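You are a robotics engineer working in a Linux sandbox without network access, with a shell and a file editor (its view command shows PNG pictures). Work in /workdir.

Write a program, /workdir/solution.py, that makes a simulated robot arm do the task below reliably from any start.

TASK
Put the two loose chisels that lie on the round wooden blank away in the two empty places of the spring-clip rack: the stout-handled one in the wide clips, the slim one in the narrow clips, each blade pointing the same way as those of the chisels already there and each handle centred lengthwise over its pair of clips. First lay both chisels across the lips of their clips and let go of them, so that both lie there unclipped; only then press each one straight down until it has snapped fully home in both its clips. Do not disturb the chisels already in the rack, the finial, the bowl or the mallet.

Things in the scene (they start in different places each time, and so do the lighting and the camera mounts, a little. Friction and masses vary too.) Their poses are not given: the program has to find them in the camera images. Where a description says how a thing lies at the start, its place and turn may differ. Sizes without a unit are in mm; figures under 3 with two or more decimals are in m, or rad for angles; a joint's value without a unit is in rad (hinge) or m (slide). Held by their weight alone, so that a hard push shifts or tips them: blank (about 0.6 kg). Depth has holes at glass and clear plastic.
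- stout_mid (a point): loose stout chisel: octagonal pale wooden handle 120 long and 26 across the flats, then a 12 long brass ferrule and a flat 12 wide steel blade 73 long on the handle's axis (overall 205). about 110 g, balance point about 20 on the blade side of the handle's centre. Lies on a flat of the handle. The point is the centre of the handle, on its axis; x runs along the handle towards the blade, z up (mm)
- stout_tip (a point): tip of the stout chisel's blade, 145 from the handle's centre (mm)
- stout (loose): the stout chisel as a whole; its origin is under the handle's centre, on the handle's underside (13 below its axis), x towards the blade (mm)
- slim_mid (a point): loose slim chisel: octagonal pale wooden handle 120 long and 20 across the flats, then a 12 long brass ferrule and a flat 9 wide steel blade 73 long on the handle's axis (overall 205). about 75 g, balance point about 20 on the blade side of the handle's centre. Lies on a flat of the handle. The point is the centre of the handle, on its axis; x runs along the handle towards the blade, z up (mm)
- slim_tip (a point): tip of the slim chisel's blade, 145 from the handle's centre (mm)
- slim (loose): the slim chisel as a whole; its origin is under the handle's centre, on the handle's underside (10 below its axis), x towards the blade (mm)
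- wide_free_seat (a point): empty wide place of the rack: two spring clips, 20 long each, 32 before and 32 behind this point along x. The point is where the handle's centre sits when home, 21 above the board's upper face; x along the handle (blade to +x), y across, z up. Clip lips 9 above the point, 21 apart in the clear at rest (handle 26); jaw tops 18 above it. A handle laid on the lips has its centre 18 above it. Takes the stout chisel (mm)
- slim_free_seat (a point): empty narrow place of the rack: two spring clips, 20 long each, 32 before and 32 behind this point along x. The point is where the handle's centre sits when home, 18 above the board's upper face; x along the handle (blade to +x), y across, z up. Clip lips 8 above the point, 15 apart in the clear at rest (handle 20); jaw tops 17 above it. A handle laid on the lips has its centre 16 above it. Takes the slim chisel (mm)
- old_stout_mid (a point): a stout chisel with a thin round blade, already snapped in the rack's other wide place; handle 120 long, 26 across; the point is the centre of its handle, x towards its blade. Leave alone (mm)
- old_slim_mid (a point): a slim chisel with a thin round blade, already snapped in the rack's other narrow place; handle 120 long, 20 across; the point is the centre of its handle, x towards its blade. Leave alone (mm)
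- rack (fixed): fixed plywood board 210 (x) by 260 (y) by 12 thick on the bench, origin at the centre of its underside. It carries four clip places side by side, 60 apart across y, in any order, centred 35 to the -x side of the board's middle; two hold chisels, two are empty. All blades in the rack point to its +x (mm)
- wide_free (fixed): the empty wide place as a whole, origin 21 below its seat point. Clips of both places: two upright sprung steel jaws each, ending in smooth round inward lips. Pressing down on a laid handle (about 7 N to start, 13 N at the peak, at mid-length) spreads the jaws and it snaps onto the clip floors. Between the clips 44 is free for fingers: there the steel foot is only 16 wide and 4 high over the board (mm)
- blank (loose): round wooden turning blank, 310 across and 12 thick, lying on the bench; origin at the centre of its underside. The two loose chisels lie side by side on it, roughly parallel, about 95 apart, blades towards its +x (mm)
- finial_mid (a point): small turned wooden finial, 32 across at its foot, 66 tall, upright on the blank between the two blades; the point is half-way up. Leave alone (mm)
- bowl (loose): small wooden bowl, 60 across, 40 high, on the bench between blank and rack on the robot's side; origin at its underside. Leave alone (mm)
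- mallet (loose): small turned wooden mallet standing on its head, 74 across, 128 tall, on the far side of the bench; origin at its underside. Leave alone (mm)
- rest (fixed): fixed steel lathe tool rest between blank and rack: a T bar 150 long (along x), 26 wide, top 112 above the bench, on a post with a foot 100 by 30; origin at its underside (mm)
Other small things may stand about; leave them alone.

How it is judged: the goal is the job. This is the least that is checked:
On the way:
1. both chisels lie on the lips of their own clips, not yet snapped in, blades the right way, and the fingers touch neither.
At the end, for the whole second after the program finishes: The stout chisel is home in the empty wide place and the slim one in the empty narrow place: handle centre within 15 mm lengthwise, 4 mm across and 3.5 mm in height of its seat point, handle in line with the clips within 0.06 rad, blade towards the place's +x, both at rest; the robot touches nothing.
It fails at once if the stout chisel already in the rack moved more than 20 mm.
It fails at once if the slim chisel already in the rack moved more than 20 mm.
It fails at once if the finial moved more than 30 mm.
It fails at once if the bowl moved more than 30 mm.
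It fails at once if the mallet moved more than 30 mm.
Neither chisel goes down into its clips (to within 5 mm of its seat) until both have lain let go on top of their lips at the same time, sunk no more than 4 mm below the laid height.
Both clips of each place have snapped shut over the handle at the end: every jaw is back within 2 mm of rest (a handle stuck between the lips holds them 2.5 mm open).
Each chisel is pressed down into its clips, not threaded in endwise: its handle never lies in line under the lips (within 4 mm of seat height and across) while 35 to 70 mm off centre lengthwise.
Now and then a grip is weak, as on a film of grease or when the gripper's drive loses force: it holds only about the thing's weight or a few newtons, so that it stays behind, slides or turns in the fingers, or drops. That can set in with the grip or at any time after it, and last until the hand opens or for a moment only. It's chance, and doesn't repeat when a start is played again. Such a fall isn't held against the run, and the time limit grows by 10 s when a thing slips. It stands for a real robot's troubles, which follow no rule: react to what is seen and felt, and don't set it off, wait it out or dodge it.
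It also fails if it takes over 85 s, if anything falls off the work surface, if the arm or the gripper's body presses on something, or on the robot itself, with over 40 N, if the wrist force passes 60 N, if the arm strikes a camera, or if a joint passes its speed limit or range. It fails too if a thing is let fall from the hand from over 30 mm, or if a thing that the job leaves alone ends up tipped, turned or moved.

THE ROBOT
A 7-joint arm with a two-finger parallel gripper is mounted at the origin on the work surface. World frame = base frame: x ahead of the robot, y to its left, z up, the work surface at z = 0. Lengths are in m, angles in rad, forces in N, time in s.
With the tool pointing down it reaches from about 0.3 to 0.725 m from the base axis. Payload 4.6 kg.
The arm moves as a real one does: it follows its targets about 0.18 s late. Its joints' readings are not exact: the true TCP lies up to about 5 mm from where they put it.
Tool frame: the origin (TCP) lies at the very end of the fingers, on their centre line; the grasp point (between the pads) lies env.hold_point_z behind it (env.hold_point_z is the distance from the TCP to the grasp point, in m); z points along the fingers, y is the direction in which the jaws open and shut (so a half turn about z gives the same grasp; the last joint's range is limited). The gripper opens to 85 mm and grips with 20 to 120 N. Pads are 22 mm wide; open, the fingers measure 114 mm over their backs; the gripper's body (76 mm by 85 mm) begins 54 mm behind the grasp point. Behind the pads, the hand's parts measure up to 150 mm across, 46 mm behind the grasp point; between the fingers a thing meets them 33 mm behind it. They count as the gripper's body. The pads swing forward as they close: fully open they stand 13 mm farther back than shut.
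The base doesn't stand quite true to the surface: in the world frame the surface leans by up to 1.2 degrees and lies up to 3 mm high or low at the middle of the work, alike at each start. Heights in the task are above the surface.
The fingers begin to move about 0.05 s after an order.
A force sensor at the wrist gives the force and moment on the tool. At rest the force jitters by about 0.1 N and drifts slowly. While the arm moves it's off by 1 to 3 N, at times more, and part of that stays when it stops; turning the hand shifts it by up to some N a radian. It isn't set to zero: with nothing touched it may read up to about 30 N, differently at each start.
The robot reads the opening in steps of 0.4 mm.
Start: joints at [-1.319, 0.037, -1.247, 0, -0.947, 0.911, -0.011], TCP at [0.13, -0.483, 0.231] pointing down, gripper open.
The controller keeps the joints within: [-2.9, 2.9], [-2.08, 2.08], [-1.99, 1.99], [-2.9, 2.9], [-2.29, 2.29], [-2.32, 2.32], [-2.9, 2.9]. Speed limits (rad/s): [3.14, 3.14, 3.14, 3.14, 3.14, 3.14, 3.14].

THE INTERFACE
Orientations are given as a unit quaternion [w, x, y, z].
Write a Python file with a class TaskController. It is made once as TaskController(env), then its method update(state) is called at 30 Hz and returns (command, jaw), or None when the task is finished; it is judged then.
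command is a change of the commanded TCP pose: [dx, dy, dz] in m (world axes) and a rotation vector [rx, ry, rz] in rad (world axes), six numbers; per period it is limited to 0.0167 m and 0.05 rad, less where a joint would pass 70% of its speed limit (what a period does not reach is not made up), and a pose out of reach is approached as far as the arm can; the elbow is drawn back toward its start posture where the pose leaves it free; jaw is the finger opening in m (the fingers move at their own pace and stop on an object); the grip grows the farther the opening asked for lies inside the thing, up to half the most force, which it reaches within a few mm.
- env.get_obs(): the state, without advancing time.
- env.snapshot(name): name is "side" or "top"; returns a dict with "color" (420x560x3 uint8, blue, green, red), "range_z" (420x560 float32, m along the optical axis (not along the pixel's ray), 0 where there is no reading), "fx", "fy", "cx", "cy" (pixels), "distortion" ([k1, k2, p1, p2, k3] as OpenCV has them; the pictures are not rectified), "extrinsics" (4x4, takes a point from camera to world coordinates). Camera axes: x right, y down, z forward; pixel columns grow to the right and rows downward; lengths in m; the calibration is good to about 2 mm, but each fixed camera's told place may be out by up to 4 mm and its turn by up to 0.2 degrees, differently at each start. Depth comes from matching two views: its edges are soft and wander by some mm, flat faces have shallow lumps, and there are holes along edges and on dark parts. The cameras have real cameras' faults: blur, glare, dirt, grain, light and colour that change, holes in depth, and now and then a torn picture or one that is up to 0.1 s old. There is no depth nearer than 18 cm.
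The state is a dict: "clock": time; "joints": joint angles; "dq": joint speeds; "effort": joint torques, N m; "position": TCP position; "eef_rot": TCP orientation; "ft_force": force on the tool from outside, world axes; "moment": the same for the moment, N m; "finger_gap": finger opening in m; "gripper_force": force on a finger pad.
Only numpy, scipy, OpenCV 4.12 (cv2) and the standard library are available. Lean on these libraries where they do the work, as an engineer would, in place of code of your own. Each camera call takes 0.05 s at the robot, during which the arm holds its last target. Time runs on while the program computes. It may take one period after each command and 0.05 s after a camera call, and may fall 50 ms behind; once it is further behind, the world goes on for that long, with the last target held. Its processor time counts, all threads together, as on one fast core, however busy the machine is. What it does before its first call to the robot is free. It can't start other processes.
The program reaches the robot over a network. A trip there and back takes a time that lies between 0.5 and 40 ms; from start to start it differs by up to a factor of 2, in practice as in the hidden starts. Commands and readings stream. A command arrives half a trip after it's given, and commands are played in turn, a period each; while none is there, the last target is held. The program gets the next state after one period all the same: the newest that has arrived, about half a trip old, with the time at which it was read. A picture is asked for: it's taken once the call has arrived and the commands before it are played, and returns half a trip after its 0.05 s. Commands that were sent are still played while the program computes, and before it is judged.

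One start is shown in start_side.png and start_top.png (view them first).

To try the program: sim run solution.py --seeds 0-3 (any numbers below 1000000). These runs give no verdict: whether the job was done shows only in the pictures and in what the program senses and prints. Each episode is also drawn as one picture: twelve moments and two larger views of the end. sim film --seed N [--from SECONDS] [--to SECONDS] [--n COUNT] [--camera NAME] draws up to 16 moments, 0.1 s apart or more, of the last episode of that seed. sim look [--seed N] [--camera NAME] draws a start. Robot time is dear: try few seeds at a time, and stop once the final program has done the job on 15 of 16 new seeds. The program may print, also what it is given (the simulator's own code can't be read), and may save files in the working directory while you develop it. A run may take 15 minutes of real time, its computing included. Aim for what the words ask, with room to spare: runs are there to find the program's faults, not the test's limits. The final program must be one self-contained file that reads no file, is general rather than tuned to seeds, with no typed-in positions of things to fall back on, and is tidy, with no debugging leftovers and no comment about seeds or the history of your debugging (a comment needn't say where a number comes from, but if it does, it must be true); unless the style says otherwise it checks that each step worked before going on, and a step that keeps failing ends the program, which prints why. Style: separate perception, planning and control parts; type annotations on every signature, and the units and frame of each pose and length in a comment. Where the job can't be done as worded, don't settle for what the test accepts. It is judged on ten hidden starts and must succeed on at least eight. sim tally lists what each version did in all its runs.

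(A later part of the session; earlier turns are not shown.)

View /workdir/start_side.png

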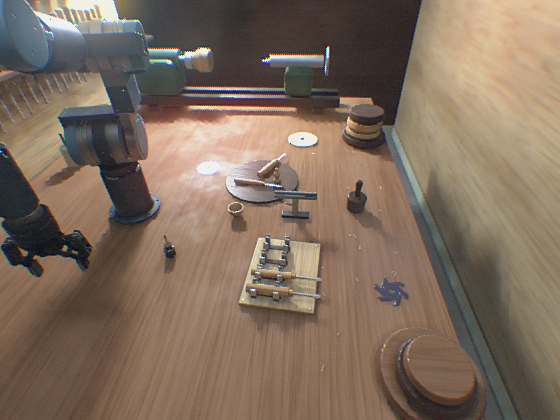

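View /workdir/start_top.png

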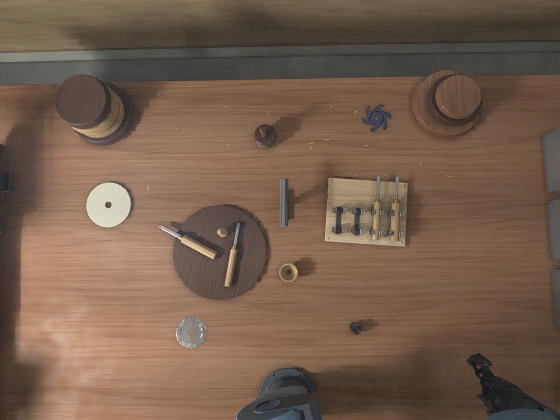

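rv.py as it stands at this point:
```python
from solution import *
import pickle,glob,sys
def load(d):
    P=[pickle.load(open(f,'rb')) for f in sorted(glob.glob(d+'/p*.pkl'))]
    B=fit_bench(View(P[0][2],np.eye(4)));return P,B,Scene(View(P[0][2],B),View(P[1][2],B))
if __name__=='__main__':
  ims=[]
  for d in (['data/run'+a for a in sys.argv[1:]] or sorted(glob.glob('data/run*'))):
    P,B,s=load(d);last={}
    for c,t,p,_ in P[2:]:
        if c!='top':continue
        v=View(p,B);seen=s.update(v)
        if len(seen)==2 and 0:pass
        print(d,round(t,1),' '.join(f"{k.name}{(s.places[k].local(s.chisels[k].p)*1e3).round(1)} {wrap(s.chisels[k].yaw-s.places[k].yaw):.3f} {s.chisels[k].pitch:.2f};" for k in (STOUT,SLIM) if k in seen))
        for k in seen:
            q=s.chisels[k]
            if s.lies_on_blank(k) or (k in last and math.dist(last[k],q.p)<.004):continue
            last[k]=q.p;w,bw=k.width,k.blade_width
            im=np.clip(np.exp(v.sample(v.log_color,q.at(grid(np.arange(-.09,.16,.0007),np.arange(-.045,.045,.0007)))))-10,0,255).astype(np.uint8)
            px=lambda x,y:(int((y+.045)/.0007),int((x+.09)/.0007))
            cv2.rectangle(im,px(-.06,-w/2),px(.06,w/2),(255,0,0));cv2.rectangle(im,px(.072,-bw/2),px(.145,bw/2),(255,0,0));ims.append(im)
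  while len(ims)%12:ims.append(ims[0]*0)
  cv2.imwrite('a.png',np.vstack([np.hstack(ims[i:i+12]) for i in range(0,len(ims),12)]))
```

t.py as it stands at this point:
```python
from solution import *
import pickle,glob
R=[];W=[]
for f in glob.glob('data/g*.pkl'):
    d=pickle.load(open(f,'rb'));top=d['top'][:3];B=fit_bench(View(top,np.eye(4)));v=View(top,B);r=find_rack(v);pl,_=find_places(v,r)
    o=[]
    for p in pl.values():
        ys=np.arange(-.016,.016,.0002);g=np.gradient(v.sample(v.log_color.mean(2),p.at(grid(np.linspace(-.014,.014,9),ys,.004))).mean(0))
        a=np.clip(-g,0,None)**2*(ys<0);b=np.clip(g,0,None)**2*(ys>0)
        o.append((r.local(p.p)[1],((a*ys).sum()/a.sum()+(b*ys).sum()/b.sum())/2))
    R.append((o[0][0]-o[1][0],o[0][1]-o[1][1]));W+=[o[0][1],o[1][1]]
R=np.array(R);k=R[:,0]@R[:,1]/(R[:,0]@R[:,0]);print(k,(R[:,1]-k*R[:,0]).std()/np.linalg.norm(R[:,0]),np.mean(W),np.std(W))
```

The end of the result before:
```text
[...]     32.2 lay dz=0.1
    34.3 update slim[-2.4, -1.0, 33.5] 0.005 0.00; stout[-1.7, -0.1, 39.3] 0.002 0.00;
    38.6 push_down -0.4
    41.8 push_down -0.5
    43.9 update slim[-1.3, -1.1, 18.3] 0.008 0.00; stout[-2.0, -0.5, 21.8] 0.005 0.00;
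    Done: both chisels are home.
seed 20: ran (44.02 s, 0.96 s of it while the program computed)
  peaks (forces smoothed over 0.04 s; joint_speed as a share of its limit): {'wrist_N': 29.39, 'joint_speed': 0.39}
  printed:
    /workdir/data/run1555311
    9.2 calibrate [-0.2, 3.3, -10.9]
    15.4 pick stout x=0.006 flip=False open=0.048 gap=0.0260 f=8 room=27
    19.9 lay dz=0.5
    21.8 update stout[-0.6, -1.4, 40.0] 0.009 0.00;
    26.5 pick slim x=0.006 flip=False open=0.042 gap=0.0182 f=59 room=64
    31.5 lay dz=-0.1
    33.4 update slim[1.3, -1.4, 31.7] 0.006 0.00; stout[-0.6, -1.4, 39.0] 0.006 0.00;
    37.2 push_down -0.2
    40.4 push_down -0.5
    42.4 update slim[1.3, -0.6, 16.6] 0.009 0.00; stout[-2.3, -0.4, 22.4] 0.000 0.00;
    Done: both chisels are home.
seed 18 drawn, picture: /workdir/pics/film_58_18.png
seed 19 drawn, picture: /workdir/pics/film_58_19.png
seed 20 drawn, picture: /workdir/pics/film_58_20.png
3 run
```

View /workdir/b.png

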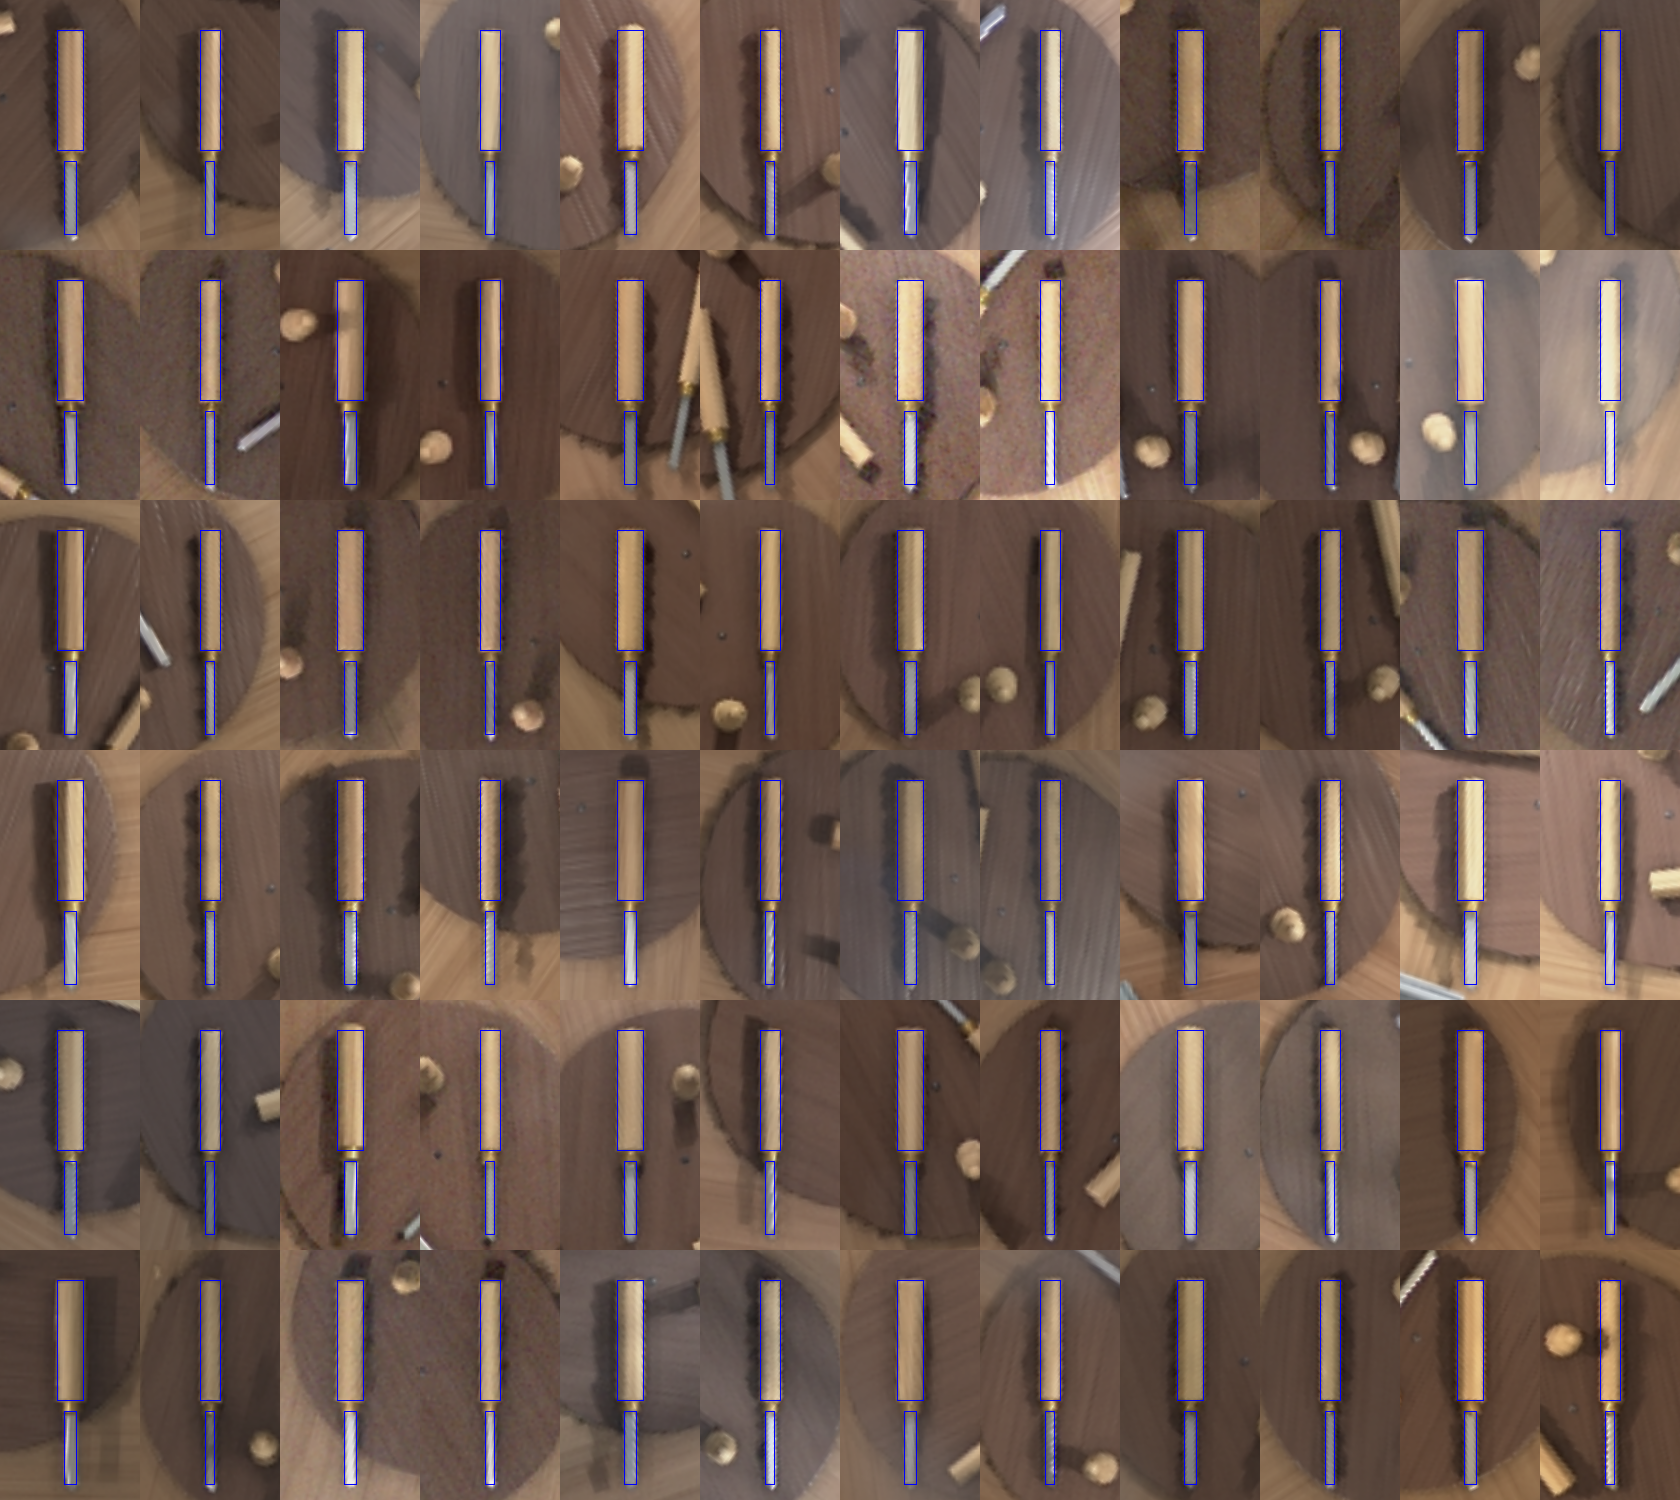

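```bash
cd /workdir; grep -v 'p=-\?0.00.*p=-\?0.00' o1.txt|head -1; cat > t.py <<'E'
from rv import *
np.set_printoptions(suppress=True,linewidth=200)
ims=[]
for f in sorted(glob.glob('data/g*.pkl')):
    d=pickle.load(open(f,'rb'));top=d['top'][:3];B=fit_bench(View(top,np.eye(4)));v=View(top,B);s=Scene(v,View(d['side'][:3],B))
    tall=s.fixtures[s.fixtures[:,2]>.065]
    r=[(round(1e3*clearance(p.raised(k.laid_z-k.width/2),k.width+.012,tall)),round(1e3*clearance(p.raised(k.home_z+k.width/2),0,tall)),[round(1e3*clearance(p.moved(0,sd*.012),PROBE_GAP,tall)) for sd in(1,-1)]) for k,p in s.places.items()]
    if min(min(x[0],x[1],*x[2]) for x in r)<25:
        print(f,r,plan_probe(s)[1],[s.rack.local(p.p)[1].round(2) for p in(*s.places.values(),plan_probe(s)[0])])
        G=s.rack.at(grid(np.arange(.2,-.2,-.001),np.arange(.26,-.26,-.001),.11));ims.append(np.clip(np.exp(v.sample(v.log_color,G))-10,0,255).astype(np.uint8))
while len(ims)%3:ims.append(ims[0]*0)
cv2.imwrite('a.png',np.vstack([np.hstack(ims[i:i+3]) for i in range(0,len(ims),3)]))
log,B=pickle.load(open('data/run323702/log.pkl','rb'));P,B,s=load('data/run323702');pl=plan_probe(s)[0]
for st,tp,j in log[::4]:
    if 3<st['clock']<8.6:print(round(st['clock'],2),(pl.local((st['position']-B[:3,3])@B[:3,:3])*1e3).round(1),(st['ft_force']-log[0][0]['ft_force']).round(1),(st['moment']-log[0][0]['moment']).round(2),round(st['finger_gap'],4),round(st['gripper_force']))
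E
python3 t.py; sim film --seed 15 --from 4 --to 8.5 --n 4
```

View /workdir/a.png

```text
data/g901403.pkl 0.43 wide 1.59 y=0.09 yaw=0.14 r=0.62 | z=24 p=0.00 x=0.006 False 0.048 True room=36 | z=21 p=0.08 x=0.006 False 0.042 True room=56
data/g2.pkl [(39, 49, [21, 45]), (159, 163, [141, 165])] 1 [np.float64(0.09), np.float64(-0.03), np.float64(0.09)]
data/g323802.pkl [(131, 142, [135, 111]), (10, 16, [15, -9])] -1 [np.float64(0.03), np.float64(-0.09), np.float64(-0.09)]
data/g420710.pkl [(81, 89, [61, 85]), (20, 23, [1, 25])] 1 [np.float64(0.03), np.float64(0.09), np.float64(0.03)]
data/g5.pkl [(27, 35, [32, 8]), (87, 89, [91, 67])] -1 [np.float64(-0.09), np.float64(-0.03), np.float64(-0.03)]
data/g778831.pkl [(72, 82, [53, 77]), (11, 16, [-7, 17])] 1 [np.float64(0.03), np.float64(0.09), np.float64(0.03)]
data/g901403.pkl [(18, 27, [-2, 22]), (135, 139, [117, 141])] 1 [np.float64(0.09), np.float64(-0.03), np.float64(0.09)]
3.13 [-0.4 -0.8 71. ] [-0.3 -0.2 -0.6] [ 0.19 -0.03  0.08] 0.038 0
3.27 [-0.2 -0.5 53.7] [-0.5  0.2 -0.2] [ 0.18 -0.06  0.1 ] 0.038 0
3.4 [ 0.2 -0.3 43.3] [-0.3  0.   0.3] [ 0.18 -0.06  0.09] 0.038 0
3.53 [ 0.2 -0.3 34.7] [-0.5  0.  -0.2] [ 0.2  -0.04  0.08] 0.038 0
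3.67 [ 0.2 -0.2 26.4] [-0.7  0.3 -0.1] [ 0.18 -0.06  0.1 ] 0.038 0
3.8 [ 0.1 -0.2 18.8] [-0.5  0.  -0.2] [ 0.19 -0.05  0.08] 0.038 0
3.93 [-0.  -0.2 13.7] [-0.3 -0.1  0.2] [ 0.2  -0.05  0.09] 0.038 0
4.07 [ 0.  -0.2 11.9] [-0.5  0.1  0.2] [ 0.19 -0.06  0.07] 0.038 0
4.2 [ 0.1 -0.2 10.9] [-0.5 -0.  -0. ] [ 0.18 -0.06  0.09] 0.038 0
4.33 [ 0.1 -0.2  9.5] [-0.4 -0.1  0.2] [ 0.18 -0.05  0.08] 0.038 0
4.47 [ 0.1 -0.2  7.9] [-0.5  0.   0.4] [ 0.19 -0.06  0.1 ] 0.038 0
4.6 [ 0.1 -0.2  6.2] [-0.4 -0.2  0.3] [ 0.18 -0.05  0.1 ] 0.038 0
4.73 [ 0.1 -0.2  4.6] [0.  0.1 0. ] [ 0.19 -0.04  0.09] 0.038 0
4.87 [ 0.  -0.2  3. ] [ 0.  0. -0.] [ 0.19 -0.05  0.09] 0.038 0
5.0 [ 0.1 -0.2  1.4] [-0.2  0.2  0.4] [ 0.19 -0.05  0.09] 0.038 0
5.13 [ 0.1 -0.2 -0.2] [-0.3 -0.1  0.5] [ 0.19 -0.05  0.08] 0.038 0
5.27 [ 0.1 -0.2 -1.8] [ 0.  -0.2  0.2] [ 0.18 -0.05  0.08] 0.038 0
5.4 [ 0.1 -0.2 -3.4] [-0.1 -0.2  0.3] [ 0.2  -0.04  0.1 ] 0.038 0
5.53 [ 0.1 -0.2 -5. ] [-0.3  0.   0.3] [ 0.18 -0.05  0.09] 0.038 0
5.67 [ 0.1 -0.2 -6.6] [-0.3  0.2 -0. ] [ 0.18 -0.04  0.09] 0.038 0
5.8 [ 0.1 -0.2 -6.8] [-8.5 -0.8 27.6] [0.02 1.64 0.12] 0.038 14
5.93 [ 0.1 -0.2 -6.7] [-3.8 -0.5  4. ] [0.07 0.66 0.05] 0.038 2
6.07 [ 0.1 -0.2 -6.3] [-0.4  0.1  0.2] [ 0.19 -0.05  0.09] 0.038 0
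6.2 [-0.  -0.2 -5.6] [-0.4  0.2  0.4] [ 0.19 -0.05  0.09] 0.038 0
6.33 [ 0.  -0.2 -5.2] [-0.2  0.3  0.4] [ 0.19 -0.05  0.1 ] 0.038 0
6.47 [ 0.1 -0.5 -4.8] [-0.   0.2  0. ] [ 0.19 -0.05  0.08] 0.038 0
6.6 [ 0.5 -1.9 -4.2] [-0.1  0.1  0.4] [ 0.2  -0.06  0.08] 0.038 0
6.73 [ 0.1 -3.8 -4.4] [-0.1  0.2  0.3] [ 0.19 -0.04  0.1 ] 0.038 0
6.87 [ 0.2 -5.2 -4.5] [1.1 8.  2.4] [ 0.9  -0.15 -0.03] 0.038 0
7.0 [ 0.4 -5.1 -4.3] [0.9 1.9 2.1] [ 0.28 -0.13  0.11] 0.038 0
7.13 [-0.3 -3.1 -2.6] [-0.3 -0.1 -0. ] [ 0.18 -0.04  0.08] 0.038 0
7.27 [-0.   1.5  2.5] [-0.3 -0.4  0.4] [ 0.21 -0.05  0.08] 0.038 0
7.4 [0.2 4.7 6.4] [-0.2 -0.1  0.3] [ 0.2  -0.06  0.08] 0.0283 0
7.53 [0.2 5.6 7.4] [-0.5  0.2  0.4] [ 0.19 -0.04  0.07] 0.0202 0
7.67 [0.8 5.8 8. ] [-0.4 -0.   0.5] [ 0.19 -0.07  0.1 ] 0.0202 0
7.8 [2.  6.  7.9] [-0.4  0.   0.4] [ 0.19 -0.06  0.1 ] 0.0202 0
7.93 [3.7 6.2 7.8] [-0.4 -0.1  0.1] [ 0.19 -0.06  0.09] 0.0202 0
8.07 [5.4 6.  7.7] [-0.4  0.2  0.4] [ 0.19 -0.04  0.1 ] 0.0202 0
8.2 [7.1 5.9 7.7] [-0.3  0.   0.6] [ 0.19 -0.05  0.08] 0.0202 0
8.33 [8.7 5.8 7.7] [-0.4  0.   0.1] [ 0.2  -0.05  0.09] 0.0202 0
8.47 [9.9 5.7 7.6] [-3.7  1.   1.8] [0.39 0.59 0.05] 0.0202 2
picture: /workdir/pics/part_0_15.png
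```

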